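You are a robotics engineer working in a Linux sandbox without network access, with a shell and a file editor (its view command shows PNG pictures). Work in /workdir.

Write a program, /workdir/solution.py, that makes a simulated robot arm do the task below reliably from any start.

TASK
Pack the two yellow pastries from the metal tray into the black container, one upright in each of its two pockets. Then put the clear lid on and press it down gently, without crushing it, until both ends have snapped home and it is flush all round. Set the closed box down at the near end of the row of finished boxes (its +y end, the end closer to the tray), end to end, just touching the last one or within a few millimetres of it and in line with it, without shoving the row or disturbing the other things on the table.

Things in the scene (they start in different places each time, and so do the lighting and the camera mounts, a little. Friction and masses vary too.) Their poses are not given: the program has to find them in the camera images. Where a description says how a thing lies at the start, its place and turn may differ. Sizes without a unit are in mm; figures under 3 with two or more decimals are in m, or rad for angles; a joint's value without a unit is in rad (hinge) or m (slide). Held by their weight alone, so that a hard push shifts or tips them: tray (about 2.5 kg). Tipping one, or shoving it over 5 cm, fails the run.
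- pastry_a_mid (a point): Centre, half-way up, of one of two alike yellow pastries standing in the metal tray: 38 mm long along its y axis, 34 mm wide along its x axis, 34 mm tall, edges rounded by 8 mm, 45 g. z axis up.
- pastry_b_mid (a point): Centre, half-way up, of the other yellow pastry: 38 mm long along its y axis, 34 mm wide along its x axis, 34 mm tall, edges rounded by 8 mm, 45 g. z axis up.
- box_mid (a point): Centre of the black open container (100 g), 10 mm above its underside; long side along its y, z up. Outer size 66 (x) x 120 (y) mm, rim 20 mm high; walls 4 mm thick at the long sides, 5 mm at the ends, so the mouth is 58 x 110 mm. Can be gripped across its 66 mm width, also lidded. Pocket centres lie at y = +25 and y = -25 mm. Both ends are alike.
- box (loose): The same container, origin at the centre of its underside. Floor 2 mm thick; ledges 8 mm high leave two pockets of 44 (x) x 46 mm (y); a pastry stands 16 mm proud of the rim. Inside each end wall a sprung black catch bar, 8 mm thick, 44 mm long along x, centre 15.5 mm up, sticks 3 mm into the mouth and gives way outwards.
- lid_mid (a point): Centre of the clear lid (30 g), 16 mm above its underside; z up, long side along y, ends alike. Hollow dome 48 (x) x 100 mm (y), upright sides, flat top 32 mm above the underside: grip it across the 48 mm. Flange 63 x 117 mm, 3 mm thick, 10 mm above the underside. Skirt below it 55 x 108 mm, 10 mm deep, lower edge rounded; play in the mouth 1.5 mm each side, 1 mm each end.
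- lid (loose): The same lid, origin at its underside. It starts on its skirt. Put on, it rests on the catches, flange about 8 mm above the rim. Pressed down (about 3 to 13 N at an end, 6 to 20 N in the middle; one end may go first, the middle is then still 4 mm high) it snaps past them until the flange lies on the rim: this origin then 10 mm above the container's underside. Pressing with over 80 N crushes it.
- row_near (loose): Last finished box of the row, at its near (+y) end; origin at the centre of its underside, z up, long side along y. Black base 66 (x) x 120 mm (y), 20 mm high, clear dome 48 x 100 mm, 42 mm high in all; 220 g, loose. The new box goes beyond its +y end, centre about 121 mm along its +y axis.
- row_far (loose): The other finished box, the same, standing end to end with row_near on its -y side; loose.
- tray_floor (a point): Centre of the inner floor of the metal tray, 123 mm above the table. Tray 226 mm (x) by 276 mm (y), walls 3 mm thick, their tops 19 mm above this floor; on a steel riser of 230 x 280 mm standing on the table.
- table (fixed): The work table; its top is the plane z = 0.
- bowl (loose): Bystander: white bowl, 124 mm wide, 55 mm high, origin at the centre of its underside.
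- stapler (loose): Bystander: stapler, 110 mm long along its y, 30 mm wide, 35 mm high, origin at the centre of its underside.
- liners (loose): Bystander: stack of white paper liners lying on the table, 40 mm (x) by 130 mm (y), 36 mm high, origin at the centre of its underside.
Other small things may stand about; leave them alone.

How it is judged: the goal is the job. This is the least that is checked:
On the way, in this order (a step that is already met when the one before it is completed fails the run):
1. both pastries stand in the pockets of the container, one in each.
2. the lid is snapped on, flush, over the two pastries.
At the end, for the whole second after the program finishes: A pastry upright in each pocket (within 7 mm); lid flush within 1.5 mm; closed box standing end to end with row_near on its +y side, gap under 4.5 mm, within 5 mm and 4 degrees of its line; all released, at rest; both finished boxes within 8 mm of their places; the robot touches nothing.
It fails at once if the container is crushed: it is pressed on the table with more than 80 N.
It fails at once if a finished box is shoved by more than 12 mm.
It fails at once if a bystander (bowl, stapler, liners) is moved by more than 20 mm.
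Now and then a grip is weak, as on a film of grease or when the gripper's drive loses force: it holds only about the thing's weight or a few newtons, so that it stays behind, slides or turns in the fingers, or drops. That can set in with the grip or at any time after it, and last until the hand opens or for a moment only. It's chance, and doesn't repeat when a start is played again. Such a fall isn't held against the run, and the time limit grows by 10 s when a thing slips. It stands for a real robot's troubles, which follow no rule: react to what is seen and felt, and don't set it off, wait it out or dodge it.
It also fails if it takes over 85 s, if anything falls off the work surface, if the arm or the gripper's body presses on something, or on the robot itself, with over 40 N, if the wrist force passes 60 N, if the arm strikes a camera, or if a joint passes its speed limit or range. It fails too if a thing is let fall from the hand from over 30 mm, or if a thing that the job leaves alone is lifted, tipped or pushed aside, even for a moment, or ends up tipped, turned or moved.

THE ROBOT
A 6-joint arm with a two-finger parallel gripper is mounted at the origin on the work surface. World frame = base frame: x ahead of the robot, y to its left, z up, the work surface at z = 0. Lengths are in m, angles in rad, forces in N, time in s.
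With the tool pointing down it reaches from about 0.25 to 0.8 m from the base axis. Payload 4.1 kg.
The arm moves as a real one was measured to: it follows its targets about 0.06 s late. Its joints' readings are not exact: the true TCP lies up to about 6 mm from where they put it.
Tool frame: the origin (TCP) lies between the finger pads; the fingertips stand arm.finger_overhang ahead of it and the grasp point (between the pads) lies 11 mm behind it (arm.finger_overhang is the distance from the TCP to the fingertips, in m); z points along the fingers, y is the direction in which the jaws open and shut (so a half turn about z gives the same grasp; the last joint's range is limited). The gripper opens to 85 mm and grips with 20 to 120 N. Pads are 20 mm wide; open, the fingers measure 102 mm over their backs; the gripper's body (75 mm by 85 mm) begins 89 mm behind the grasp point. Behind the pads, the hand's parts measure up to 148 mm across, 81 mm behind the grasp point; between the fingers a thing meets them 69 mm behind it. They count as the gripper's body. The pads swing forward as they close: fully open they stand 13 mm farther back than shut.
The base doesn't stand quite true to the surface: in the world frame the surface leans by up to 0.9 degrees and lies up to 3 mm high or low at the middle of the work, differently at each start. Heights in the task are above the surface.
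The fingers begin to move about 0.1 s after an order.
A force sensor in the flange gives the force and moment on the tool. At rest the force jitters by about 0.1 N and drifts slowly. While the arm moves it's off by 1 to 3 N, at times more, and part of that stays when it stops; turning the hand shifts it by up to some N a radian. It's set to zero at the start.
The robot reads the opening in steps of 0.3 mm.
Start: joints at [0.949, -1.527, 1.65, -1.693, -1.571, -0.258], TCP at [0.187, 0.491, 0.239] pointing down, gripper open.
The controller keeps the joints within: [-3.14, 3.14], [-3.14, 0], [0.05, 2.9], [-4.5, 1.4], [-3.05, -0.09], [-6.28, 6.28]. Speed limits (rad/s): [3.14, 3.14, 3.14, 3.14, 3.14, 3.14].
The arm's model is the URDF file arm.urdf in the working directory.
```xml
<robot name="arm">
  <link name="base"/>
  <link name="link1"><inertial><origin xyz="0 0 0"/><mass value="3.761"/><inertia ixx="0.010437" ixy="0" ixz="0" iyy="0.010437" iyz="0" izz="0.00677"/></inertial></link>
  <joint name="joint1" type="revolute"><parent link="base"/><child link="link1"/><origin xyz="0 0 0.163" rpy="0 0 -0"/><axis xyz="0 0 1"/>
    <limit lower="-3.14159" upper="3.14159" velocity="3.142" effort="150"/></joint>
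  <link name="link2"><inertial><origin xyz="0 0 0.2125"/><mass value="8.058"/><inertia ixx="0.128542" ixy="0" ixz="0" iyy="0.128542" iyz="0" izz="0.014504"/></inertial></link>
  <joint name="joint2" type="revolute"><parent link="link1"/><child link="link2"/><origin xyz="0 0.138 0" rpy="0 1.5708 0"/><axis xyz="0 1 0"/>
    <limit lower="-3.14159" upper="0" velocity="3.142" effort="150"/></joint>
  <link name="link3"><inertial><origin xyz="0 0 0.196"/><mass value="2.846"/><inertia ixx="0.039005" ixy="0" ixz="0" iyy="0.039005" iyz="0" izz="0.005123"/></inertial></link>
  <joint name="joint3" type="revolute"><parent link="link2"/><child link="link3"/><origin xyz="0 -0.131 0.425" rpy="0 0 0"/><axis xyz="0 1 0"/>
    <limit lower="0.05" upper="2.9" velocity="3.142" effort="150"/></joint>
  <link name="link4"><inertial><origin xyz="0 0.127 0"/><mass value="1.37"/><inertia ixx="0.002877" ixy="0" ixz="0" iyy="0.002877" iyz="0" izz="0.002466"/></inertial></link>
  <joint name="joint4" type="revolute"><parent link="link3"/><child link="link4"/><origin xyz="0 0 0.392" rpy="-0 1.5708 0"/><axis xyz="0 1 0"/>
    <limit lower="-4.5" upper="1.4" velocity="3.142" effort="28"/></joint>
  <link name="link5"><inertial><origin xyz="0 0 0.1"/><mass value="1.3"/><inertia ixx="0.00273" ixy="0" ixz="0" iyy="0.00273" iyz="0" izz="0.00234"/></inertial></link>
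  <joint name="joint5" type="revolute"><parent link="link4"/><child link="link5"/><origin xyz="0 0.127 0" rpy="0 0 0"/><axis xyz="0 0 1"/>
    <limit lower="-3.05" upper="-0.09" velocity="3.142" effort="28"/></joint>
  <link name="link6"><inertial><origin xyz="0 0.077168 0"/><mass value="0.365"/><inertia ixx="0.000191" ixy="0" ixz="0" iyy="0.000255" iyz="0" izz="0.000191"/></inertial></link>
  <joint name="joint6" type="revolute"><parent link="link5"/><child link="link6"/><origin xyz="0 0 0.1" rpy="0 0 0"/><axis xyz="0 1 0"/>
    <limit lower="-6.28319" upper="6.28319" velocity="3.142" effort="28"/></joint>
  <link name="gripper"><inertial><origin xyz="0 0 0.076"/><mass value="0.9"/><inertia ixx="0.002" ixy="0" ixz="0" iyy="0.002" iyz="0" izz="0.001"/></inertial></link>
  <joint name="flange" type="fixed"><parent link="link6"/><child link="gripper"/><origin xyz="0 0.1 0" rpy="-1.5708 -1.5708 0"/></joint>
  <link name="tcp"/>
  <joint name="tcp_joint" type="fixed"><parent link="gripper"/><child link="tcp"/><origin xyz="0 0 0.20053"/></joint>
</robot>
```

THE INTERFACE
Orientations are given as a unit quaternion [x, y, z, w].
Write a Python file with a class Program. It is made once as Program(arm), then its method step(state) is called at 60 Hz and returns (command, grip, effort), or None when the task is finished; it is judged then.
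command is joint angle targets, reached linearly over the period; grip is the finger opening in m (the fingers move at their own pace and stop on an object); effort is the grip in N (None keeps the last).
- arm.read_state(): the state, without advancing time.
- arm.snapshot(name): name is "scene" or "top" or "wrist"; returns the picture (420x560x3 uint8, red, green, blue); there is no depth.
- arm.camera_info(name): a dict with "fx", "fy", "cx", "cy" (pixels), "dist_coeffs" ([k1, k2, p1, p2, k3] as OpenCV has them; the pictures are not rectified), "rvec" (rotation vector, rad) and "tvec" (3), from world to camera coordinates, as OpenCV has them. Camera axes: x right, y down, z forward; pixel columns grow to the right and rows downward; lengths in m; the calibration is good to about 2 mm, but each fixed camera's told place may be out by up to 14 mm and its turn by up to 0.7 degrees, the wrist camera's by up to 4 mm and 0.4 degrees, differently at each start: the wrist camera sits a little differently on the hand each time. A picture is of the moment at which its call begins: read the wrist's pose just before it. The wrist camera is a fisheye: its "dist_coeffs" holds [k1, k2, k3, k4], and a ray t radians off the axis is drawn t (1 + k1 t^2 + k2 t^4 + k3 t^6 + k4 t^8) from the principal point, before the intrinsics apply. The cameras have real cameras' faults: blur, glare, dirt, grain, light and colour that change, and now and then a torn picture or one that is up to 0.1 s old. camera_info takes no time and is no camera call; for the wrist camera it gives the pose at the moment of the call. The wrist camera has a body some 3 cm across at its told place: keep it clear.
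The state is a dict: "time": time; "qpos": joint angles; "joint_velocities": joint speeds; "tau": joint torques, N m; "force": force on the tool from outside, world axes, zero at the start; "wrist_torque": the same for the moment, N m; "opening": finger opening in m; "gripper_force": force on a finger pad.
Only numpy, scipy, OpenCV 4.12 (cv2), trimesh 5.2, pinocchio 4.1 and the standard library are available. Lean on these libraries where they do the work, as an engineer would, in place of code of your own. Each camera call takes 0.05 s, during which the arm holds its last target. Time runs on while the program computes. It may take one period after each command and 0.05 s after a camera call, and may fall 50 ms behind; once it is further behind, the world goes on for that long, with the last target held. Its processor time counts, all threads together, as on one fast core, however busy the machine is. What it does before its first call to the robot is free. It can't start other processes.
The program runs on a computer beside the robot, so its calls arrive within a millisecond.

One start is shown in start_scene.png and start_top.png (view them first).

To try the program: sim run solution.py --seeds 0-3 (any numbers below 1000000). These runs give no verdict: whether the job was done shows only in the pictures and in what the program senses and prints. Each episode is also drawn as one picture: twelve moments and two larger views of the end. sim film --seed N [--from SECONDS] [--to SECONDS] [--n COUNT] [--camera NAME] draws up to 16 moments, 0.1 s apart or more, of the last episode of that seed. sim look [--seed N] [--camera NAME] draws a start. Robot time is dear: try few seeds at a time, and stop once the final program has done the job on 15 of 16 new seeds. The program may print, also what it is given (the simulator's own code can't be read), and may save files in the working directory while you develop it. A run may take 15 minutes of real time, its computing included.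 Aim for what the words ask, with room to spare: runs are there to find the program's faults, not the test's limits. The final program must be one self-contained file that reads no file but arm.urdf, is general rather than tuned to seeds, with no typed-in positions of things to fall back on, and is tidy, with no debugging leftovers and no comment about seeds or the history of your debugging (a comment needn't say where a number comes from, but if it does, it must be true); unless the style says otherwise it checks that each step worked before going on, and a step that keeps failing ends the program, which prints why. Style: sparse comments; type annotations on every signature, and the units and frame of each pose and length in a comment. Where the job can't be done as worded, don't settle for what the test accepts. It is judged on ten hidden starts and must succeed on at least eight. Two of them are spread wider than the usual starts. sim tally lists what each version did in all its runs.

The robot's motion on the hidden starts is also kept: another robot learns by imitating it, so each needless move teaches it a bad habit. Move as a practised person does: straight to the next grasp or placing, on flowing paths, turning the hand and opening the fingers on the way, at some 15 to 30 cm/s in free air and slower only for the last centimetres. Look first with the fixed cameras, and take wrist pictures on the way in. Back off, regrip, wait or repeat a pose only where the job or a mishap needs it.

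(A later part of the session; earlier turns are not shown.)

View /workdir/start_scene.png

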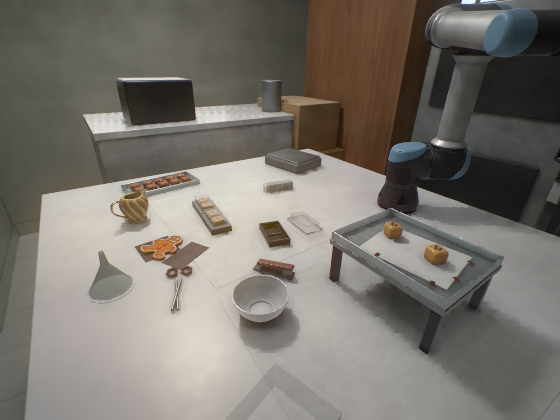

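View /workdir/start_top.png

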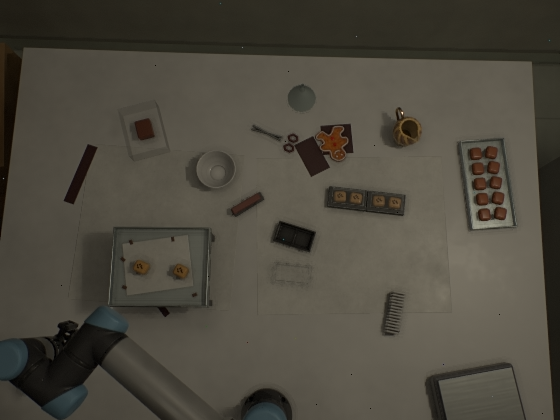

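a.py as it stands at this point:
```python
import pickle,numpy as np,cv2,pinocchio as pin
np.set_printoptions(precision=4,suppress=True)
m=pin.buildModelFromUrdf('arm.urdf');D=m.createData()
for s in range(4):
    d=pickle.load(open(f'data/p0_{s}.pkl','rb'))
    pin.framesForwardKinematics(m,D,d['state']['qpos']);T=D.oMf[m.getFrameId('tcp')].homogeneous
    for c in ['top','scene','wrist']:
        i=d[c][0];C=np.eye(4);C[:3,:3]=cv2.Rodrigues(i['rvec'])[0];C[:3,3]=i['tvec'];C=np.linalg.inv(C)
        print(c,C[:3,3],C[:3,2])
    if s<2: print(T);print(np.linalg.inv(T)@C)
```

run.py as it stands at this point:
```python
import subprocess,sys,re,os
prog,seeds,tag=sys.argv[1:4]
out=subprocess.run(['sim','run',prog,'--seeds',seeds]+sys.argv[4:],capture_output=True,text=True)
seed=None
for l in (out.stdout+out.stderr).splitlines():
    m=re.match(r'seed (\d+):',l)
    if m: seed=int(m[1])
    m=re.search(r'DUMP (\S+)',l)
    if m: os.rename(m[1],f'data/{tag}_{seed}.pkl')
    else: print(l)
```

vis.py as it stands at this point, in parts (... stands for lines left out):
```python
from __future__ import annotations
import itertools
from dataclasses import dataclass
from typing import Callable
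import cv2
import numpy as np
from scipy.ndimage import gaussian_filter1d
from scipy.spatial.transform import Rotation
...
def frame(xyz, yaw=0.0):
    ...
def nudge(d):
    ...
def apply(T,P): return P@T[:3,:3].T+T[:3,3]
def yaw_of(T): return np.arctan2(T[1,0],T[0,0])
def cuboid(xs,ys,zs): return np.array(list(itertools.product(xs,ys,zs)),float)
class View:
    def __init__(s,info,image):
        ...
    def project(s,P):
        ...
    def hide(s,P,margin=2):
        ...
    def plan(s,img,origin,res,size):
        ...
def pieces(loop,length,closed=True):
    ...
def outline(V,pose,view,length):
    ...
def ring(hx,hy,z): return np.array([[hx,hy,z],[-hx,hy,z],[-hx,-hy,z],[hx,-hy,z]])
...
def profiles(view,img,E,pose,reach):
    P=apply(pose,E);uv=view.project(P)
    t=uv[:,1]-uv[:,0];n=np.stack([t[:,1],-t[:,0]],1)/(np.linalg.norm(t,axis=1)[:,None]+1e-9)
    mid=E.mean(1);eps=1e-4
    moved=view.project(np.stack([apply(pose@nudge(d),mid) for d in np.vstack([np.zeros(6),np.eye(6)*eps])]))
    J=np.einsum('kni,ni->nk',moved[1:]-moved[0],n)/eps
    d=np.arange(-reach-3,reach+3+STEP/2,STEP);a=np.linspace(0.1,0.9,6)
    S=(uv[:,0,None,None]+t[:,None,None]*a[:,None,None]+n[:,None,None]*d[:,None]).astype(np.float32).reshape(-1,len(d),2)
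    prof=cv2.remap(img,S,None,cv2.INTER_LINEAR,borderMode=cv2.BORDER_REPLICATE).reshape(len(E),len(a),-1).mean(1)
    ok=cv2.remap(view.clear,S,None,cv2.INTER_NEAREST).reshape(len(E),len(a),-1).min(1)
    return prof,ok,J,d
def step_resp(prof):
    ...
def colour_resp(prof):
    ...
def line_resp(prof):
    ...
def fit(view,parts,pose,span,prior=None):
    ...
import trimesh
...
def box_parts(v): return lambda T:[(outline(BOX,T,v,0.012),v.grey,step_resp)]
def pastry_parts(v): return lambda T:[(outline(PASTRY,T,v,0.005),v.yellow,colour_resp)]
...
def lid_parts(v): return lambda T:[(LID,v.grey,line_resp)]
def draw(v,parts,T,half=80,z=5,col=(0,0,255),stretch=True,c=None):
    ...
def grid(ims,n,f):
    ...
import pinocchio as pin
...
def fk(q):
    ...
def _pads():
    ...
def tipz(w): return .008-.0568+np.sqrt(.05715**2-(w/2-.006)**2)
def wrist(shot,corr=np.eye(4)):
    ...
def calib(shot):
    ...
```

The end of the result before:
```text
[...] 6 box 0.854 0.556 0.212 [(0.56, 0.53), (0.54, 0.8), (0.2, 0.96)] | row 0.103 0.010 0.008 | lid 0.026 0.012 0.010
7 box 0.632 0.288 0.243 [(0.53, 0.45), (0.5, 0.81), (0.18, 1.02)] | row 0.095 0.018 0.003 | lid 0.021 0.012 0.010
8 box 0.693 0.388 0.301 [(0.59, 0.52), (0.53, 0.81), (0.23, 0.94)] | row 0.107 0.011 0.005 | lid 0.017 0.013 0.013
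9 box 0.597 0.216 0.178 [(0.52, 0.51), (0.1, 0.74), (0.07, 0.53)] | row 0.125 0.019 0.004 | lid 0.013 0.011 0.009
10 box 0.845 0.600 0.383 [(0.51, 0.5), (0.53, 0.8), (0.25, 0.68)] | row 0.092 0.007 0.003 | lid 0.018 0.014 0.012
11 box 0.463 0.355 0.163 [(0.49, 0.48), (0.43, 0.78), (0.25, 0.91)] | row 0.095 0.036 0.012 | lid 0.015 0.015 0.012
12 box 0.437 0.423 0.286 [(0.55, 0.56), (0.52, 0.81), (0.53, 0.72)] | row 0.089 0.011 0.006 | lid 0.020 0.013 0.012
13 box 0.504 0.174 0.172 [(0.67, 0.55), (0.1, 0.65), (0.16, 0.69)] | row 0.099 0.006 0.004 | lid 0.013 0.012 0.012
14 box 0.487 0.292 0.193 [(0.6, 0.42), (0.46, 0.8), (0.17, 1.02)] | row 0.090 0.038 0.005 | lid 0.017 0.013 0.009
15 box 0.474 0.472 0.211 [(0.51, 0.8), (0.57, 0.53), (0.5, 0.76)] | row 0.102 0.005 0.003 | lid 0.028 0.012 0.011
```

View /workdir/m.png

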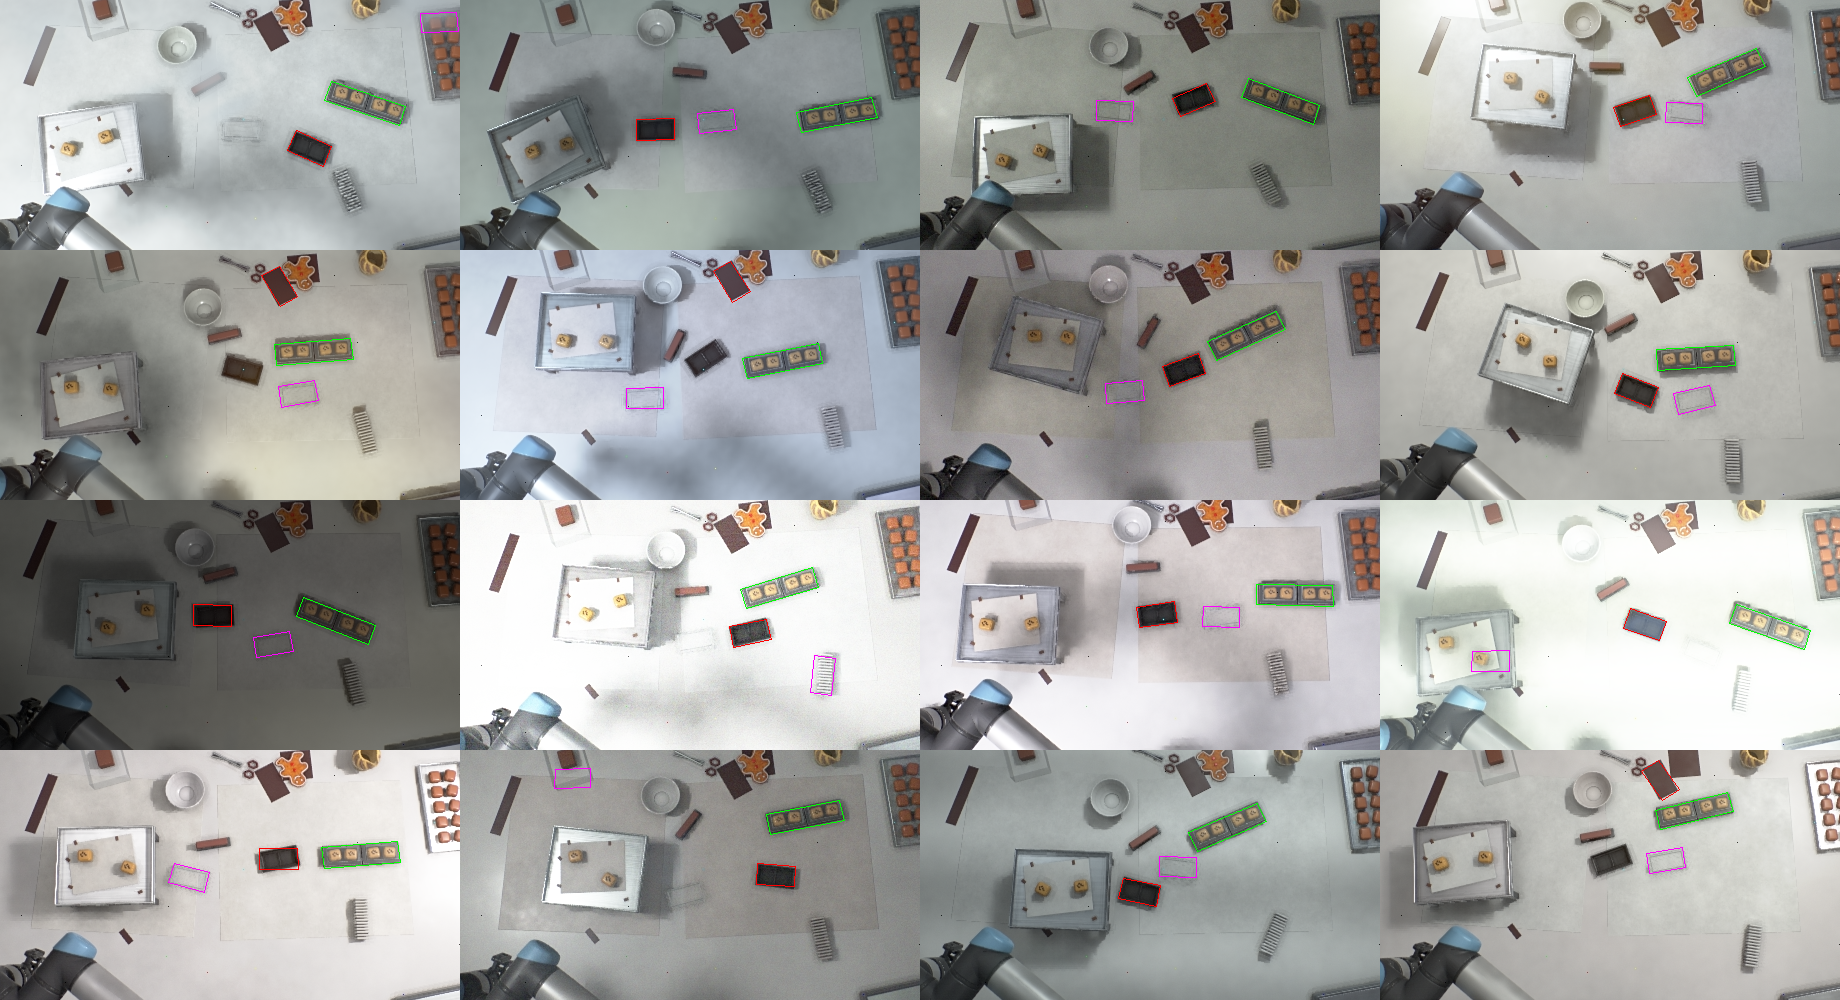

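```bash
cd /workdir; cat > solution.py <<'E'
"""Pack two pastries into the container, snap the lid on and add the box to the row.

Lengths are in m and angles in rad. A pose is a 4x4 matrix, in the world frame unless a comment says
otherwise. A stance is the hand's (x, y, z, yaw, tilt): the TCP in the world frame, the heading of the
tool's x axis, and how far that axis is raised. The job is a generator that yields once per period.
"""
from __future__ import annotations

import itertools
from collections import deque
from dataclasses import dataclass
from typing import Any, Callable, Generator, Iterable, Sequence

import cv2
import numpy as np
import pinocchio as pin
import trimesh
from scipy.ndimage import gaussian_filter1d

cv2.setNumThreads(1)

Array = np.ndarray
Steps = Generator[None, None, Any]

PERIOD = 1 / 60  # s
FAST, BRISK, SLOW, CREEP = 0.28, 0.12, 0.055, 0.018  # m/s, of the TCP
TURN_RATE = 1.9  # rad/s, of the hand

# Sizes in m, each in the thing's own frame; heights are above the table.
PASTRY_HALF = np.array([0.017, 0.019, 0.017])
PASTRY_ROUNDING = 0.008
BOX_HALF = (0.033, 0.060)
BOX_RIM, BOX_FLOOR, POCKET_Y = 0.020, 0.002, 0.025
LID_WIDTH, LID_SEATED = 0.048, 0.010
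ROW_PITCH = 0.121
TRAY_HALF = (0.115, 0.140)
TRAY_FLOOR, TRAY_RIM = 0.123, 0.142
TALLEST_BYSTANDER = 0.055


class Mishap(Exception):
    """A step went wrong and may be tried again."""


class Failure(Exception):
    """The job cannot be finished."""


# ---------------------------------------------------------------- geometry

def frame(xyz: Sequence[float], yaw: float = 0.0) -> Array:
    """Upright pose at xyz (m), turned by yaw (rad)."""
    return nudge([*xyz, 0, 0, yaw])


def nudge(step: Sequence[float]) -> Array:
    """Pose from a translation (m) followed by a rotation vector (rad)."""
    return pin.SE3(pin.exp3(np.array(step[3:], float)), np.array(step[:3], float)).homogeneous


def apply(pose: Array, points: Array) -> Array:
    return points @ pose[:3, :3].T + pose[:3, 3]


def between(a: Array, b: Array) -> Array:
    """Pose b in the frame of pose a."""
    return np.linalg.solve(a, b)


def yaw_of(pose: Array) -> float:
    return float(np.arctan2(pose[1, 0], pose[0, 0]))


def moved(pose: Array, shift: Sequence[float]) -> Array:
    """The pose shifted by a world vector (m)."""
    return frame(shift) @ pose


def cuboid(xs: Iterable[float], ys: Iterable[float], zs: Iterable[float]) -> Array:
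    return np.array(list(itertools.product(xs, ys, zs)))


def ring(half_x: float, half_y: float, z: float) -> Array:
    return np.array([[half_x * i, half_y * j, z] for i, j in ((1, 1), (-1, 1), (-1, -1), (1, -1), (1, 1))])


def pieces(line: Array, length: float) -> Array:
    """Cut a polyline into straight pieces of about this length (m); shape (n, 2, 3)."""
    cuts = [np.linspace(a, b, max(1, round(np.linalg.norm(b - a) / length)) + 1) for a, b in zip(line, line[1:])]
    return np.concatenate([np.stack([cut[:-1], cut[1:]], 1) for cut in cuts])


def tool_pose(stance: Array) -> Array:
    return frame(stance[:3], stance[3]) @ nudge([0, 0, 0, 0, -stance[4], 0]) @ np.diag([1.0, -1, -1, 1])


def stance_of(tool: Array) -> Array:
    """Stance nearest to a tool pose, its yaw within a half turn of the world's -y."""
    yaw = (np.arctan2(tool[0, 1], -tool[1, 1]) + 1.5 * np.pi) % (2 * np.pi) - 1.5 * np.pi
    return np.array([*tool[:3, 3], yaw, np.arcsin(tool[2, 0])])


def raised(stance: Array, height: float) -> Array:
    return stance + [0, 0, height, 0, 0]


def at_height(stance: Array, z: float) -> Array:
    return raised(stance, z - stance[2])


def fingertip(opening: float) -> float:
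    """How far (m) the fingertips stand ahead of the TCP at this opening (m); they swing on an arc."""
    return 0.008 - 0.0568 + float(np.sqrt(0.05715 ** 2 - (opening / 2 - 0.006) ** 2))


def grasp_stance(thing: Array, width: float, tips: float) -> Array:
    """Jaws across the thing's x, camera over its -y end, fingertips `tips` (m) above its origin."""
    yaw = np.arctan2(-thing[1, 1], -thing[0, 1])
    return stance_of(tool_pose(np.array([*thing[:2, 3], thing[2, 3] + tips + fingertip(width), yaw, 0])))


# ---------------------------------------------------------------- pictures

class View:
    """One picture with its calibration."""

    def __init__(self, info: dict[str, Any], image: Array) -> None:
        self.matrix = np.array([[info["fx"], 0, info["cx"]], [0, info["fy"], info["cy"]], [0, 0, 1]])
        self.distortion = np.asarray(info["dist_coeffs"], float)
        self.lens = cv2.fisheye if len(self.distortion) == 4 else cv2
        self.pose = np.linalg.inv(nudge([*info["tvec"], *info["rvec"]]))  # camera in the world
        self.tool = np.eye(4)  # tool in the world, for wrist pictures
        white = np.median(image[60:300:6, 100:460:6].reshape(-1, 3), axis=0) + 1
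        r, g, b = (channel.astype(np.float32) / float(w) for channel, w in zip(cv2.split(image), white))
        self.grey = 0.3 * r + 0.6 * g + 0.1 * b
        self.warm = (np.minimum(r, 1.4 * g) - b) / (r + b + 0.3)
        self.yellow = np.maximum(np.minimum(r - b, 3 * g - 2 * b - r), 0) / (r + b + 0.3)
        self.clear = np.ones(image.shape[:2], np.uint8)

    def project(self, points: Array) -> Array:
        """World points (m) to pixels."""
        local = apply(np.linalg.inv(self.pose), points.reshape(-1, 1, 3))
        pixels = self.lens.projectPoints(local, np.zeros(3), np.zeros(3), self.matrix, self.distortion)[0]
        return pixels.reshape(*points.shape[:-1], 2)

    def hide(self, points: Array) -> None:
        """Ignore what lies behind the convex hull of these world points (m)."""
        hull = cv2.convexHull(np.round(self.project(points)).astype(np.int32))
        cv2.fillConvexPoly(self.clear, hull, 0)
        cv2.polylines(self.clear, [hull], True, 0, 3)

    def hide_hand(self, opening: float) -> None:
        half, tip = opening / 2, fingertip(opening)
        for side in (1, -1):
            pad = cuboid((-0.010, 0.010), (side * half, side * (half + 0.007)), (tip, tip - 0.04))
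            knuckle = cuboid((-0.012, 0.012), (side * half, side * (half + 0.024)), (tip - 0.04,))
            root = cuboid((-0.02, 0.018), (side * 0.006, side * 0.074), (-0.1,))
            self.hide(apply(self.tool, pad))
            self.hide(apply(self.tool, np.vstack([knuckle, root])))
        self.hide(apply(self.tool, cuboid((-0.06, 0.008), (-0.08, 0.08), (-0.1,))))


@dataclass(frozen=True)
class Area:
    """A level patch of the world, seen from above as an image of CELL m a pixel."""

    centre: tuple[float, float]  # m, world
    half: tuple[float, float]  # m, along world x and y

    @property
    def corner(self) -> Array:
        return np.subtract(self.centre, self.half)

    def picture(self, view: View, image: Array, z: float) -> Array:
        """The image laid on the plane at height z (m)."""
        homography = between(view.pose, frame([*self.corner, z]))[:3, [0, 1, 3]] * [CELL, CELL, 1]
        size = tuple(round(2 * half / CELL) for half in self.half)
        maps = view.lens.initUndistortRectifyMap(
            view.matrix, view.distortion, np.linalg.inv(homography), np.eye(3), size, cv2.CV_32FC1)
        return cv2.remap(image, *maps, cv2.INTER_LINEAR, borderMode=cv2.BORDER_REPLICATE)


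CELL = 0.003  # m a pixel
REACH = 0.8  # m from the base axis
WORKSPACE = Area((0.5, 0.0), (0.33, 0.7))


# ---------------------------------------------------------------- rough search from above

def cells(length: float) -> int:
    return 2 * int(length / CELL / 2) + 1


def probe(image: Array, x: float, y: float) -> Array:
    """At each pixel, the value found (x, y) m away."""
    return np.roll(image, (-round(y / CELL), -round(x / CELL)), (0, 1))


def log_grey(view: View, area: Area, z: float) -> Array:
    return np.log(area.picture(view, view.grey, z) + 0.1)


def box_score(grey: Array) -> Array:
    """Darker inside than outside along all four sides."""
    (x, y), margin = BOX_HALF, 0.006
    side, end = cv2.blur(grey, (3, cells(1.8 * y))), cv2.blur(grey, (cells(1.6 * x), 3))
    steps = [probe(side, s * (x + margin), 0) - probe(side, s * (x - margin), 0) for s in (1, -1)]
    steps += [probe(end, 0, s * (y + margin)) - probe(end, 0, s * (y - margin)) for s in (1, -1)]
    return np.minimum.reduce(steps)


def row_score(yellow: Array) -> Array:
    """Four yellow pastries in line, and no yellow round them."""
    blurred = cv2.blur(yellow, (7, 7))
    pastries = [probe(blurred, 0, i * ROW_PITCH / 2 + j * POCKET_Y) for i in (1, -1) for j in (1, -1)]
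    around = [probe(blurred, 0, i * ROW_PITCH) for i in (1, 0, -1)]
    around += [probe(blurred, i * BOX_HALF[0], j * BOX_HALF[1]) for i in (1, -1) for j in (1, -1)]
    return np.minimum.reduce(pastries) - 1.5 * sum(around) / len(around)


def tray_score(grey: Array) -> Array:
    """An edge along all four sides."""
    across = np.minimum(np.abs(cv2.Sobel(cv2.blur(grey, (1, 15)), -1, 1, 0, ksize=1)), 0.15)
    along = np.minimum(np.abs(cv2.Sobel(cv2.blur(grey, (15, 1)), -1, 0, 1, ksize=1)), 0.15)
    side, end = cv2.blur(across, (3, cells(0.26))), cv2.blur(along, (cells(0.21), 3))
    return probe(side, 0.113, 0) * probe(side, -0.113, 0) * probe(end, 0, 0.138) * probe(end, 0, -0.138)


def lid_score(grey: Array, calm: Array) -> Array:
    """Faint lines along all four sides, where there are no strong edges."""
    down, right = cv2.blur(grey, (1, 9)), cv2.blur(grey, (7, 1))
    across = np.minimum(np.abs(down - cv2.blur(down, (5, 1))), 0.03)
    along = np.minimum(np.abs(right - cv2.blur(right, (1, 5))), 0.03)
    side = cv2.blur((across - 0.7 * along) * calm, (5, cells(0.09)))
    end = cv2.blur((along - 0.7 * across) * calm, (cells(0.045), 5))
    lines = [probe(side, 0.027, 0), probe(side, -0.027, 0), probe(end, 0, 0.054), probe(end, 0, -0.054)]
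    return (sum(lines) / 4 + np.minimum.reduce(lines)) * cv2.blur(calm, (cells(0.06), cells(0.11))) ** 2


def lid_maps(view: View, area: Area) -> list[Array]:
    grey = log_grey(view, area, 0.015)
    contrast = cv2.morphologyEx(cv2.GaussianBlur(grey, (0, 0), 1), cv2.MORPH_GRADIENT, np.ones((5, 5)))
    calm = np.clip((0.32 - cv2.dilate(contrast, np.ones((3, 3)))) / 0.1, 0, 1)
    return [grey, calm * area.picture(view, view.clear, 0.015)]


def peaks(score: Array, count: int) -> list[tuple[float, Array]]:
    """The best separate maxima, as (value, pixel)."""
    found = []
    for _ in range(count):
        _, value, _, pixel = cv2.minMaxLoc(score)
        cv2.circle(score, pixel, 10, -1.0, -1)
        found.append((value, np.array(pixel)))
    return found


def search(area: Area, maps: list[Array], score: Callable[..., Array], count: int = 1) -> Steps:
    """Try a score at every yaw; returns separate (value, pose on the plane z = 0), best first."""
    size = np.array(maps[0].shape[::-1])
    found = []
    for yaw in np.radians(np.arange(-90, 90, 5)):
        turn = frame([0, 0, 0], yaw)[:2, :2]
        canvas = (np.abs(turn.T) @ size).astype(int)
        back = np.c_[turn, size / 2 - turn @ canvas / 2]
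        turned = [cv2.warpAffine(image, back, tuple(canvas), flags=cv2.INTER_LINEAR | cv2.WARP_INVERSE_MAP,
                                 borderMode=cv2.BORDER_REPLICATE) for image in maps]
        for value, pixel in peaks(score(*turned), count):
            found.append((value, frame([*(area.corner + CELL * back @ [*pixel, 1]), 0], yaw)))
        yield
    best: list[tuple[float, Array]] = []
    for value, pose in sorted(found, key=lambda item: -item[0]):
        if len(best) < 4 * count and all(apart(pose, other) > 0.025 for _, other in best):
            best.append((value, pose))
    return best


def apart(a: Array, b: Array) -> float:
    """Level distance (m) between two poses."""
    return float(np.hypot(*(a[:2, 3] - b[:2, 3])))


def yellow_spots(view: View, area: Area, z: float, count: int) -> list[tuple[float, Array]]:
    """Lone yellow spots of a pastry's size, as (strength, pose at height z)."""
    yellow = area.picture(view, view.yellow * view.clear, z)
    halo = cv2.circle(np.zeros((29, 29), np.uint8), (14, 14), 13, 1, 1)
    score = cv2.GaussianBlur(yellow, (0, 0), 3) - cv2.dilate(cv2.GaussianBlur(yellow, (0, 0), 2), halo)
    return [(value, frame([*(area.corner + CELL * pixel), z])) for value, pixel in peaks(score, count)]


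# ---------------------------------------------------------------- fine fit of a thing's edges

SAMPLE = 0.5  # pixels between samples across an edge


def dark_inside(profile: Array) -> Array:
    rise = gaussian_filter1d(profile, 0.7 / SAMPLE, order=1) / SAMPLE
    rise = np.maximum(rise / (gaussian_filter1d(profile, 1.5 / SAMPLE) + 0.15), 0)
    return rise / (rise + 0.15)


def warm_inside(profile: Array) -> Array:
    fall = np.maximum(-gaussian_filter1d(profile, 1 / SAMPLE, order=1) / SAMPLE, 0)
    return fall / (fall + 0.04)


def thin_line(profile: Array) -> Array:
    bend = np.abs(gaussian_filter1d(profile, 0.6 / SAMPLE, order=2)) / SAMPLE ** 2
    bend /= gaussian_filter1d(profile, 1.5 / SAMPLE) + 0.15
    return bend / (bend + 0.06)


@dataclass
class Edges:
    """Pieces of edge (m, in the thing's frame), the image they show in, and how they show."""

    pieces: Array
    image: Array
    response: Callable[[Array], Array]


Model = Callable[[View, Array], list[Edges]]

BOX_CORNERS = cuboid((-BOX_HALF[0], BOX_HALF[0]), (-BOX_HALF[1], BOX_HALF[1]), (0, BOX_RIM))
LID_LINES = np.vstack([pieces(ring(0.0315, 0.0585, 0.013), 0.015), pieces(ring(0.024, 0.050, 0.032), 0.015)])
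BALL = np.round(trimesh.creation.icosphere(2).vertices, 6)
PASTRY_SURFACE = BALL * PASTRY_ROUNDING + np.sign(BALL) * (PASTRY_HALF - PASTRY_ROUNDING)
# Outline of the open pads as the wrist camera sees them (mm, tool frame).
PAD_LINES = ([[-9.4, 43, -36], [-9.4, 43, -6.3], [9.4, 43, -6.3]],
             [[9.6, 44.5, -6.3], [9.6, 49.6, -6.3], [9.6, 49.6, -30]])
PAD_EDGES = np.vstack([pieces((np.array(line) * [1, side, 1] / 1000)[::side], 0.004)
                       for line in PAD_LINES for side in (1, -1)])


def silhouette(view: View, pose: Array, points: Array) -> Array:
    local = apply(between(view.pose, pose), points)
    hull = cv2.convexHull((local[:, :2] / local[:, 2:]).astype(np.float32), returnPoints=False)[:, 0]
    return points[np.r_[hull, hull[0]]]


def pads_model(view: View, pose: Array) -> list[Edges]:
    return [Edges(PAD_EDGES, view.grey, dark_inside)]


def pastry_model(view: View, pose: Array) -> list[Edges]:
    line = silhouette(view, pose, PASTRY_SURFACE)
    along = np.r_[0, np.cumsum(np.linalg.norm(np.diff(line, axis=0), axis=1))]
    even = np.stack([np.interp(np.linspace(0, along[-1], 29), along, axis) for axis in line.T], 1)
    return [Edges(np.stack([even[:-1], even[1:]], 1), view.warm, warm_inside)]


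def box_model(view: View, pose: Array) -> list[Edges]:
    return [Edges(pieces(silhouette(view, pose, BOX_CORNERS), 0.012), view.grey, dark_inside)]


def lid_model(view: View, pose: Array) -> list[Edges]:
    return [Edges(LID_LINES, view.grey, thin_line)]


def closed_model(view: View, pose: Array) -> list[Edges]:
    return [*box_model(view, pose), Edges(LID_LINES + [0, 0, LID_SEATED], view.grey, thin_line)]


def edge_motion(view: View, pose: Array, edges: Array) -> tuple[Array, Array, Array]:
    """Each piece's end pixels, its outward normal, and its pixels moved along that per unit of nudge."""
    ends = view.project(apply(pose, edges))
    normal = (ends[:, 1] - ends[:, 0])[:, ::-1] * [1, -1]
    normal /= np.linalg.norm(normal, axis=1, keepdims=True) + 1e-9
    middle, small = edges.mean(1), 1e-4
    shifted = view.project(np.stack([apply(pose @ nudge(step), middle) for step in np.eye(7, 6, -1) * small]))
    return ends, normal, np.einsum("kni,ni->nk", shifted[1:] - shifted[0], normal) / small


def edge_responses(view: View, pose: Array, model: list[Edges], offsets: Array) -> tuple[Array, Array, Array]:
    """Per piece: its response at each pixel offset, whether it is in sight there, and its motion."""
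    responses, sight, motions = [], [], []
    for edges in model:
        ends, normal, motion = edge_motion(view, pose, edges.pieces)
        along = np.linspace(ends[:, 0], ends[:, 1], 13, axis=1)[:, 1::2]
        grid = (along[:, :, None] + normal[:, None, None] * offsets[:, None]).astype(np.float32)
        flat = grid.reshape(-1, len(offsets), 2)
        profile = cv2.remap(edges.image, flat, None, cv2.INTER_LINEAR, borderMode=cv2.BORDER_REPLICATE)
        clear = cv2.remap(view.clear, flat, None, cv2.INTER_NEAREST).reshape(grid.shape[:3]).min(1)
        responses.append(edges.response(profile.reshape(grid.shape[:3]).mean(1)) * clear)
        sight.append(clear)
        motions.append(motion)
    return np.vstack(responses), np.vstack(sight), np.vstack(motions)


def fit(view: View, model: Model, pose: Array, span: Sequence[float]) -> tuple[Array, float]:
    """Best pose within a span (m along, rad about the thing's x, y, z), and how well it shows (0 to 1)."""
    free = np.array(span) > 0
    width = np.array(span)[free]
    spread, total = width / 1.5, np.zeros(free.sum())
    motion = np.vstack([edge_motion(view, pose, edges.pieces)[2] for edges in model(view, pose)])[:, free]
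    reach = min(int(np.linalg.norm(np.abs(motion).max(0) * width)), 60) + 3  # pixels
    quality = 0.0
    for stage in ("grid", "grid", "solve", "solve"):
        offsets = np.arange(-reach - 3, reach + 3 + SAMPLE / 2, SAMPLE)
        response, sight, motion = edge_responses(view, pose, model(view, pose), offsets)
        motion, rows, centre = motion[:, free], np.arange(len(response)), len(offsets) // 2
        if stage == "grid":
            pixels, cell = np.abs(motion).max(0) * width, 0.7
            while np.prod(2 * np.ceil(pixels / cell - 0.5) + 1) > 6000:
                cell *= 1.15
            counts = np.ceil(pixels / cell - 0.5).astype(int)
            grid = (np.indices(2 * counts + 1).reshape(len(counts), -1).T - counts) * width / (counts + 0.5)
            widened = cv2.dilate(response, np.ones((1, 2 * int(cell / SAMPLE / 2) + 1)))
            index = np.clip(np.rint(grid @ motion.T / SAMPLE).astype(np.int32) + centre, 0, len(offsets) - 1)
            score = widened.ravel()[index + rows * len(offsets)].mean(1)
            step = grid[np.argmax(score - 0.01 * (((grid + total) / spread) ** 2).sum(1))]
            width, reach = np.minimum(width, 1.6 * width / (counts + 0.5)), int(2 * cell) + 4
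        else:
            best = response[:, centre - 3:centre + 4].argmax(1) + centre - 3
            left, top, right = (response[rows, best + k] for k in (-1, 0, 1))
            strength = top * ((top >= left) & (top >= right))
            between_samples = np.clip(0.5 * (left - right) / np.minimum(left - 2 * top + right, -1e-9), -1, 1)
            offset = offsets[best] + SAMPLE * between_samples
            step = np.zeros(len(spread))
            for _ in range(4):
                weighted = motion.T * strength / (0.3 ** 2 + (offset - motion @ step) ** 2)
                step = np.linalg.solve(weighted @ motion + np.diag(spread ** -2.0),
                                       weighted @ offset - total / spread ** 2)
            agreed = np.abs(offset - motion @ step) < 0.8
            quality = float(strength[agreed].sum() / max(sight[:, centre].sum(), len(rows) / 2))
        full = np.zeros(6)
        full[free] = step
        pose, total = pose @ nudge(full), total + step
    return pose, quality


def best_fit(view: View, model: Model, poses: Iterable[Array], span: Sequence[float]) -> Steps:
    """The best of the fits from several first guesses, one a period."""
    fits = []
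    for pose in poses:
        fits.append(fit(view, model, pose, span))
        yield
    return max(fits, key=lambda item: item[1])


def turns(pose: Array, angles: Iterable[float]) -> list[Array]:
    """The pose turned about the vertical by each angle (rad)."""
    return [moved(frame([0, 0, 0], angle) @ moved(pose, -pose[:3, 3]), pose[:3, 3]) for angle in angles]


# ---------------------------------------------------------------- motion

class Kinematics:
    def __init__(self) -> None:
        self.model = pin.buildModelFromUrdf("arm.urdf")
        self.data = self.model.createData()
        self.tcp = self.model.getFrameId("tcp")

    def forward(self, joints: Array) -> Array:
        pin.framesForwardKinematics(self.model, self.data, joints)
        return self.data.oMf[self.tcp].homogeneous.copy()

    def inverse(self, tool: Array, joints: Array) -> Array:
        """Joint angles (rad) for a tool pose close to that of `joints`."""
        for _ in range(3):
            error = pin.log6(between(self.forward(joints), tool)).vector
            jacobian = pin.computeFrameJacobian(self.model, self.data, joints, self.tcp)
            joints = joints + np.linalg.solve(jacobian, error)
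        return joints


class Path:
    """A lead point runs through the waypoints; the hand follows its moving average, rounding the corners."""

    WINDOW = np.hanning(22)[1:-1] / np.hanning(22).sum()

    def __init__(self, stance: Array) -> None:
        self.stance = stance
        self.halt()

    def halt(self) -> None:
        self.lead = self.stance
        self.trail = deque([self.stance] * len(self.WINDOW), len(self.WINDOW))
        self.waypoints: deque[tuple[Array, float]] = deque()

    def add(self, stance: Array, speed: float) -> None:
        self.waypoints.append((stance, speed))

    def divert(self, stance: Array, speed: float) -> None:
        self.waypoints = deque([(stance, speed)])

    @property
    def end(self) -> Array:
        return self.waypoints[-1][0] if self.waypoints else self.lead

    @property
    def still(self) -> bool:
        return not self.waypoints and bool(np.abs(self.stance - self.lead).max() < 1e-4)

    def advance(self) -> Array:
        time = PERIOD
        while self.waypoints:
            goal, speed = self.waypoints[0]
            gap = goal - self.lead
            needed = max(np.linalg.norm(gap[:3]) / speed, np.linalg.norm(gap[3:]) / TURN_RATE)
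            if needed > time:
                self.lead = self.lead + gap * time / needed
                break
            self.lead, time = self.waypoints.popleft()[0], time - needed
        self.trail.append(self.lead)
        self.stance = self.WINDOW @ np.array(self.trail)
        return self.stance


# ---------------------------------------------------------------- the job
E
cat > job.py <<'E'

class Program:
    def __init__(self, arm: Any) -> None:
        self.arm = arm
        self.kinematics = Kinematics()
        self.state = arm.read_state()
        self.joints = np.array(self.state["qpos"])
        start = self.kinematics.forward(self.joints)
        self.path = Path(np.array([*start[:3, 3], yaw_of(start), 0]))
        self.grip, self.effort = 0.085, 30.0  # m, N
        self.holding = 0.0  # m, width of the thing in the hand
        self.mount = np.eye(4)  # correction of the wrist camera's told pose, tool frame
        self.views: list[View] = []
        self.steps = self.job()

    def step(self, state: dict[str, Any]) -> tuple[Array, float, float] | None:
        self.state = state
        try:
            next(self.steps)
        except StopIteration:
            return None
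        except (Failure, Mishap) as failure:
            print(f"Stopped: {failure}")
            return None
        self.joints = self.kinematics.inverse(tool_pose(self.path.advance()), self.joints)
        return self.joints, self.grip, self.effort

    def job(self) -> Steps:
        yield from self.survey()
        for k, side in enumerate((-1, 1)):
            yield from self.pack(k, side)
        yield from self.cover()
        yield from self.stow()

    def wait(self, done: Callable[[], bool]) -> Steps:
        while not done():
            if self.state["opening"] < self.holding - 0.005:
                self.holding = 0.0
                raise Mishap("it slipped out of the fingers")
            yield

    def pause(self, seconds: float) -> Steps:
        until = self.state["time"] + seconds
        yield from self.wait(lambda: self.state["time"] >= until)

    def look(self) -> View:
        state = self.arm.read_state()
        view = View(self.arm.camera_info("wrist"), self.arm.snapshot("wrist"))
        view.tool = self.kinematics.forward(state["qpos"])
        view.pose = view.tool @ self.mount @ between(view.tool, view.pose)
        view.hide_hand(state["opening"])
        return view

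    def tray_distance(self, xy: Array) -> float:
        local = apply(np.linalg.inv(self.tray), np.array([*xy, 0]))[:2]
        return float(np.linalg.norm(np.maximum(np.abs(local) - TRAY_HALF, 0)))

    def travel(self, goal: Array, clearance: float) -> None:
        start = self.path.end
        start = at_height(start, max(start[2], clearance))
        self.path.add(start, FAST)
        over = self.tray[2, 3] + TRAY_FLOOR + 0.066
        line = np.linspace(start, goal, 40)
        near = [stance for stance in line if self.tray_distance(stance[:2]) < 0.06 and stance[2] < over]
        if near and any(self.tray_distance(stance[:2]) < 0.02 for stance in line):
            for stance in (near[0], near[-1]):
                self.path.add(at_height(stance, over), FAST)
        self.path.add(goal, FAST)

    def come_in(self, goal: Array, high: float, low: float, clearance: float) -> Steps:
        self.travel(raised(goal, high), clearance)
        self.path.add(raised(goal, low), SLOW)
        yield from self.wait(lambda: len(self.path.waypoints) <= 1)
        yield from self.pause(0.3)
        return self.look()

    def close(self, effort: float) -> Steps:
        yield from self.wait(lambda: not self.path.waypoints)
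        yield from self.pause(0.15)
        self.grip, self.effort = 0.0, effort
        openings = deque(maxlen=5)
        yield from self.pause(0.2)
        while len(openings) < 5 or np.ptp(openings) > 0.0004:
            openings.append(self.state["opening"])
            yield
        self.holding = self.state["opening"]

    def release(self, room: float) -> Steps:
        self.grip, self.holding = self.holding + room, 0.0
        until = self.state["time"] + 0.5
        yield from self.wait(lambda: self.state["opening"] > self.grip - 0.7 * room or self.state["time"] > until)

    def lower(self, goal: Array, force: float) -> Steps:
        self.path.add(goal, CREEP)
        yield from self.wait(lambda: len(self.path.waypoints) <= 1)
        yield from self.pause(0.1)
        zero = self.state["force"][2]
        yield from self.wait(lambda: self.path.still or self.state["force"][2] - zero > force)
        touched = not self.path.still
        self.path.halt()
        return touched

    def survey(self) -> Steps:
        self.top = View(self.arm.camera_info("top"), np.mean([self.arm.snapshot("top") for _ in range(2)], 0))
        view = self.look()
        view.clear[:] = 1
        pads, quality = fit(view, pads_model, view.tool, [0.007, 0.007, 0.007, 0, 0, 0.008])
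        self.mount = between(pads, view.tool)
        view = self.look()
        z = TRAY_FLOOR + PASTRY_HALF[2]
        above = yellow_spots(self.top, WORKSPACE, z + 0.01, 4)
        near = yellow_spots(view, WORKSPACE, z, 5)
        pairs = sorted(((a + b, p, q) for a, p in above for b, q in near if apart(p, q) < 0.05), key=lambda i: -i[0])[:2]
        pairs.sort(key=lambda i: apart(i[2], view.tool))
        self.pastries = [q for _, _, q in pairs]
        self.drift = np.mean([q[:3, 3] - p[:3, 3] for _, p, q in pairs], 0) * [1, 1, 0]
        self.path.add(raised(grasp_stance(self.pastries[0], 0.034, -0.004), 0.06), FAST)
        self.grip = 0.058
        self.first = view
        area = Area(tuple(np.mean([p[:2, 3] for _, p, _ in pairs], 0)), (0.24, 0.24))
        self.tray = moved((yield from search(area, [log_grey(self.top, area, TRAY_RIM)], tray_score))[0][1], self.drift)

    def pack(self, k: int, side: int) -> Steps:
        self.grip = max(self.grip, 0.04)
        pastry = self.pastries[k]
        view = yield from self.come_in(grasp_stance(pastry, 0.034, -0.004), 0.06, 0.03, 0.0)
        pastry, quality = yield from best_fit(view, pastry_model, turns(pastry, np.radians([-45, -15, 15, 45])), [0.012, 0.012, 0, 0, 0, 0.3])
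        pastry, quality = fit(view, pastry_model, pastry, [0.003, 0.003, 0, 0, 0, 0.1])
        self.note("pastry", view, pastry_model, pastry, quality)
        goal = grasp_stance(pastry, 0.034, -0.004)
        self.path.divert(raised(goal, 0.025), BRISK)
        self.path.add(goal, SLOW * 1.5)
        if k == 0:
            other, quality = yield from best_fit(view, pastry_model, turns(self.pastries[1], np.radians([-45, -15, 15, 45])), [0.012, 0.012, 0, 0, 0, 0.3])
            self.note("other", view, pastry_model, other, quality)
            if quality > 0.3:
                self.pastries[1] = other
            boxes = yield from search(WORKSPACE, [log_grey(self.top, WORKSPACE, 0.015)], box_score, 2)
            self.box = moved(max(boxes, key=lambda b: b[0] * np.clip((REACH - np.hypot(*b[1][:2, 3])) / 0.1, 0.1, 1))[1], self.drift)
        self.views.append(view)
        yield from self.close(30)
        tool = self.kinematics.forward(self.state["qpos"])
        held = between(tool, pastry)
        held[1, 3] = 0
        self.path.add(raised(goal, 0.05), FAST)
        pocket = lambda: stance_of(self.box @ frame([0, side * POCKET_Y, BOX_FLOOR + 0.017]) @ np.linalg.inv(held))
        view = yield from self.come_in(pocket(), 0.075, 0.04, 0)
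        seen, quality = fit(view, pastry_model, view.tool @ held, [0.003, 0.005, 0, 0, 0, 0.1])
        self.note("held", view, pastry_model, seen, quality, view.tool @ held)
        if quality > 0.3:
            held = between(view.tool, seen)
        view.hide(apply(seen, PASTRY_SURFACE * 1.1))
        box, quality = fit(view, box_model, self.box, [0.02, 0.02, 0, 0, 0, 0.15])
        box, quality = fit(view, box_model, box, [0.003, 0.003, 0.008, 0, 0, 0.02])
        self.note("box", view, box_model, box, quality, self.box)
        if k == 0:
            self.drift += (box[:3, 3] - self.box[:3, 3]) * [1, 1, 0]
        self.box = box
        self.views.append(view)
        goal = pocket()
        self.path.divert(raised(goal, 0.028), BRISK)
        self.path.add(raised(goal, 0.008), SLOW * 1.5)
        touched = yield from self.lower(raised(goal, -0.008), 5)
        self.say("touch", touched, (self.path.stance[2] - goal[2]) * 1e3)
        yield from self.release(0.007)
        self.path.add(raised(goal, 0.03), BRISK)
        self.path.add(raised(goal, 0.07), BRISK)
        yield from self.wait(lambda: self.path.stance[2] > goal[2] + 0.015)
        self.grip = 0.058 if k == 0 else 0.072
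        yield from self.wait(lambda: not self.path.waypoints)
        view = self.look()
        box, quality = fit(view, box_model, self.box, [0.005, 0.005, 0.005, 0, 0, 0.06])
        self.note("box out", view, box_model, box, quality, self.box)
        guess = box @ frame([0, side * POCKET_Y, 0.019])
        seen, quality = fit(view, pastry_model, guess, [0.008, 0.008, 0, 0, 0, 0.2])
        self.note("packed", view, pastry_model, seen, quality, guess)
        self.views.append(view)
        if k == 0:
            self.travel(raised(grasp_stance(self.pastries[1], 0.034, -0.004), 0.06), 0)
            self.lid = yield from self.find_lid()

    def find_lid(self) -> Steps:
        area = Area(tuple(self.box[:2, 3]), (0.25, 0.36))
        guesses = [moved(p, self.drift) for _, p in (yield from search(area, lid_maps(self.top, area), lid_score, 3))[:6]]
        return guesses

    def cover(self) -> Steps:
        area = Area(tuple(self.box[:2, 3]), (0.25, 0.36))
        best = []
        for guess in self.lid:
            r = [fit(view, lid_model, moved(guess, [0, 0, self.box[2, 3]]), [0.01, 0.01, 0, 0, 0, 0.1]) for view in self.views]
            self.say("lid guess", guess[:2, 3] * 1e3, [round(q, 2) for _, q in r])
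            best.append(max(r, key=lambda i: i[1]))
        lid = max(best, key=lambda i: i[1])[0]
        view = yield from self.come_in(grasp_stance(lid, LID_WIDTH, 0.018), 0.06, 0.03, 0.07)
        seen, quality = fit(view, lid_model, lid, [0.008, 0.008, 0.006, 0, 0, 0.08])
        seen, quality = fit(view, lid_model, seen, [0.002, 0.002, 0.005, 0, 0, 0.02])
        self.note("lid", view, lid_model, seen, quality, lid)
        lid = seen
        goal = grasp_stance(lid, LID_WIDTH, 0.018)
        self.path.divert(raised(goal, 0.022), BRISK)
        self.path.add(goal, SLOW * 1.5)
        yield from self.close(40)
        view = self.look()
        seen, quality = fit(view, lid_model, lid, [0.003, 0.003, 0.004, 0, 0, 0.03])
        self.note("lid gripped", view, lid_model, seen, quality, lid)
        held = between(view.tool, seen)
        seat = lambda: stance_of(self.box @ frame([0, 0, LID_SEATED]) @ np.linalg.inv(held))
        view = yield from self.come_in(seat(), 0.048, 0.02, goal[2] + 0.06)
        seen, quality = fit(view, lid_model, view.tool @ held, [0.003, 0.003, 0.004, 0, 0, 0.03])
        self.note("lid held", view, lid_model, seen, quality, view.tool @ held)
        held = between(view.tool, seen)
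        box, quality = fit(view, box_model, self.box, [0.005, 0.005, 0.005, 0, 0, 0.05])
        self.note("box lid", view, box_model, box, quality, self.box)
        self.box = box
        goal = seat()
        self.path.divert(raised(goal, 0.02), SLOW)
        self.path.add(raised(goal, 0.015), SLOW)
        touched = yield from self.lower(raised(goal, -0.012), 30)
        self.say("press", touched, (self.path.stance[2] - goal[2]) * 1e3)
        yield from self.release(0.034)
        self.path.add(raised(self.path.lead, 0.0), SLOW)
        yield from self.pause(0.1)
        view = self.look()
        box, quality = fit(view, box_model, self.box, [0.004, 0.004, 0.004, 0, 0, 0.04])
        self.note("box closed", view, box_model, box, quality, self.box)
        guess = box @ frame([0, 0, LID_SEATED])
        seen, quality = fit(view, lid_model, guess @ frame([0, 0, 0.003]), [0.002, 0.002, 0.007, 0.08, 0, 0.0])
        self.note("lid closed", view, lid_model, seen, quality, guess)
        box, quality = fit(view, closed_model, self.box, [0.004, 0.004, 0.004, 0, 0, 0.04])
        self.note("closed", view, closed_model, box, quality, self.box)
        self.box = box

    def stow(self) -> Steps:
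        goal = grasp_stance(self.box, 0.066, 0.007)
        self.path.add(goal, SLOW * 1.5)
        rows = yield from search(WORKSPACE, [WORKSPACE.picture(self.top, self.top.yellow, 0.035)], row_score)
        row = moved(rows[0][1] @ frame([0, ROW_PITCH / 2, self.box[2, 3]]), self.drift)
        yield from self.close(50)
        held = between(self.kinematics.forward(self.state["qpos"]), self.box)
        slot = lambda gap: stance_of(row @ frame([0, 0.12 + gap, 0]) @ np.linalg.inv(held))
        view = yield from self.come_in(slot(0.014), 0.05, 0.026, goal[2] + 0.06)
        seen, quality = fit(view, closed_model, view.tool @ held, [0.003, 0.003, 0.004, 0, 0, 0.03])
        self.note("box held", view, closed_model, seen, quality, view.tool @ held)
        held = between(view.tool, seen)
        view.hide(apply(seen, BOX_CORNERS))
        seen, quality = fit(view, closed_model, row, [0.015, 0.015, 0, 0, 0, 0.1])
        seen, quality = fit(view, closed_model, seen, [0.003, 0.003, 0.008, 0, 0, 0.02])
        self.note("row", view, closed_model, seen, quality, row)
        row = seen
        self.path.divert(raised(slot(0.006), 0.022), SLOW)
        self.path.add(raised(slot(0.0015), 0.005), SLOW)
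        goal = slot(0.0015)
        touched = yield from self.lower(raised(goal, -0.007), 5)
        self.say("down", touched, (self.path.stance[2] - goal[2]) * 1e3)
        yield from self.release(0.016)
        self.path.add(raised(goal, 0.07), BRISK)
        yield from self.wait(lambda: self.path.still)
        view = self.look()
        seen, quality = fit(view, closed_model, row, [0.004, 0.004, 0.004, 0, 0, 0.03])
        self.note("row end", view, closed_model, seen, quality, row)
        guess = seen @ frame([0, 0.12, 0])
        box, quality = fit(view, closed_model, guess, [0.006, 0.006, 0, 0, 0, 0.05])
        self.note("box end", view, closed_model, box, quality, guess)
E
cat > devtail.py <<'E'

import pickle as _pk, uuid as _uu, time as _tm
_Base=Program;_vi=View.__init__
def _init(s,info,image):
    _vi(s,info,image);s.rgb=np.asarray(image).astype(np.uint8);s.info=info
View.__init__=_init
np.set_printoptions(precision=1,suppress=True,linewidth=200)
class Program(_Base):
    def __init__(s,arm):
        s.log=[];s.notes=[];s.late=[];_Base.__init__(s,arm)
    def say(s,*a): print(f"{s.state['time']:.2f}",*a)
    def note(s,name,view,model,pose,q,ref=None):
        d='' if ref is None else (between(ref,pose)[:3,3]*1e3,np.degrees(pin.log3(between(ref,pose)[:3,:3])))
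        s.say(name,pose[:3,3]*1e3,f'{np.degrees(yaw_of(pose)):.1f} q={q:.2f}',*d)
        s.notes.append((name,view.info,view.rgb,view.pose,view.tool,view.clear.copy(),model.__name__,pose,q,ref))
    def step(s,st):
        t=_tm.process_time()
        try: r=_Base.step(s,st)
        except Exception:
            import traceback;print(traceback.format_exc());r=None
        s.log.append((st,s.path.stance.copy(),s.grip,_tm.process_time()-t))
        if r is None:
            f=f'data/{_uu.uuid4().hex}.pkl';_pk.dump((s.notes,s.log,(s.top.info,s.top.rgb),(s.first.info,s.first.rgb,s.first.pose)),open(f,'wb'));print('DUMP',f)
        return r
E
cp solution.py core.py
cat > notes.py <<'E'
import sys,pickle,numpy as np,cv2
import core as S
from vis import grid
def load(n):
    v=S.View(n[1],n[2]);v.pose=n[3];v.tool=n[4];v.clear=n[5].copy();v.rgb=n[2];return v
def draw(v,model,T,label='',half=78,z=3):
    uv=v.project(S.apply(T,np.vstack([e.pieces for e in model(v,T)])));c=np.round(uv.reshape(-1,2).mean(0))
    im=cv2.getRectSubPix(v.rgb[...,::-1].copy(),(2*half+1,2*half+1),tuple(map(float,c))).astype(np.float32)
    im=im/np.percentile(im,99)*240
    im=cv2.resize(np.clip(im,0,255).astype(np.uint8),None,fx=z,fy=z,interpolation=cv2.INTER_CUBIC)
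    for p in uv.mean(1):
        ok=0<=p[1]<419 and 0<=p[0]<559 and v.clear[int(p[1]),int(p[0])]
        cv2.circle(im,tuple(np.round(((p-c+half+.5)*z-.5)*16).astype(int)),20,(0,0,255) if ok else (255,128,0),-1,cv2.LINE_AA,4)
    cv2.putText(im,label,(4,18),0,.6,(0,160,0),2);return im
if __name__=='__main__':
    ims=[]
    for f in sys.argv[1].split(','):
        for n in pickle.load(open(f'data/{f}.pkl','rb'))[0]:
            if len(sys.argv)<3 or n[0] in sys.argv[2].split(','): ims.append(draw(load(n),getattr(S,n[6]),n[7],f'{f} {n[0]} {n[8]:.2f}'))
    grid(ims[:24],4,'m.png')
E
cat core.py job.py devtail.py > dev.py; python3 run.py dev.py 0 d
```

```text
seed 0: stopped at 20.88 s: the force at the wrist passed 60 N (20.88 s, 0.11 s of it while the program computed)
  peaks (forces smoothed over 0.04 s; joint_speed as a share of its limit): {'wrist_N': 64.95, 'joint_speed': 0.54}
  printed:
    2.10 pastry [403.5 462.8 140. ] -16.5 q=0.50
    2.17 other [439.6 358.7 140. ] 23.1 q=0.38
    6.35 held [ 397.4 -252.    88.9] -24.0 q=0.36 [-0.1 -0.3  0. ] [0.  0.  1.1]
    6.35 box [ 421.1 -226.    -1.7] -22.0 q=0.43 [10.1  8.7 -1.7] [0. 0. 3.]
    8.05 touch False -7.91519060254616
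    8.83 box out [ 420.6 -226.    -2.4] -21.9 q=0.48 [-0.4 -0.1 -0.7] [0.  0.  0.2]
    8.83 packed [ 411.8 -249.1   16.6] -22.5 q=0.48 [0.4 0.2 0. ] [ 0.  -0.  -0.7]
    11.52 pastry [438.3 360.8 140. ] 20.9 q=0.42
    15.00 held [ 430.  -202.    87.1] -22.1 q=0.49 [-0.5  0.3  0. ] [-0.  -0.  -0.1]
    15.00 box [ 419.2 -229.6   -2.5] -21.9 q=0.62 [-0.4 -4.  -0.8] [0.  0.  0.1]
    16.30 touch True -2.577460730857222
    17.05 box out [ 419.  -229.4    1.9] -22.0 q=0.62 [-0.2  0.1  4.4] [ 0.  -0.  -0.1]
    17.05 packed [ 429.4 -206.4   20.9] -18.6 q=0.50 [1.  0.2 0. ] [0.  0.  3.5]
    17.05 lid guess [482.4 -16.9] [0.0, 0.03, 0.06, 0.12, 0.0, 0.0]
    17.05 lid guess [ 299.3 -338.6] [0.0, 0.19, 0.2, 0.0, 0.29, 0.25]
    17.05 lid guess [589.9 185.1] [0.16, 0.0, 0.0, 0.08, 0.02, 0.0]
    17.05 lid guess [634.3  89.4] [0.09, 0.02, 0.0, 0.15, 0.14, 0.03]
    17.05 lid guess [ 324.7 -329.3] [0.0, 0.18, 0.15, 0.0, 0.13, 0.12]
    17.05 lid guess [ 274.9 -350.6] [0.0, 0.19, 0.14, 0.0, 0.17, 0.21]
    18.21 lid [ 293.1 -347.7    1.2] -69.3 q=0.20 [ 2.4 -1.9  3.6] [ 0.  -0.  -0.2]
    19.27 lid gripped [ 293.7 -348.4   -0.5] -68.9 q=0.17 [ 0.9  0.3 -1.7] [0.  0.  0.4]
    20.46 lid held [ 419.9 -233.    47.1] -22.8 q=0.46 [ 2.2 -2.6 -3.3] [-0.   0.  -0.7]
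    20.46 box lid [ 420.2 -227.9    0.8] -21.6 q=0.43 [0.3 1.9 3.3] [0.  0.  0.3]
seed 0 drawn, picture: /workdir/pics/film_22_0.png
1 run
```

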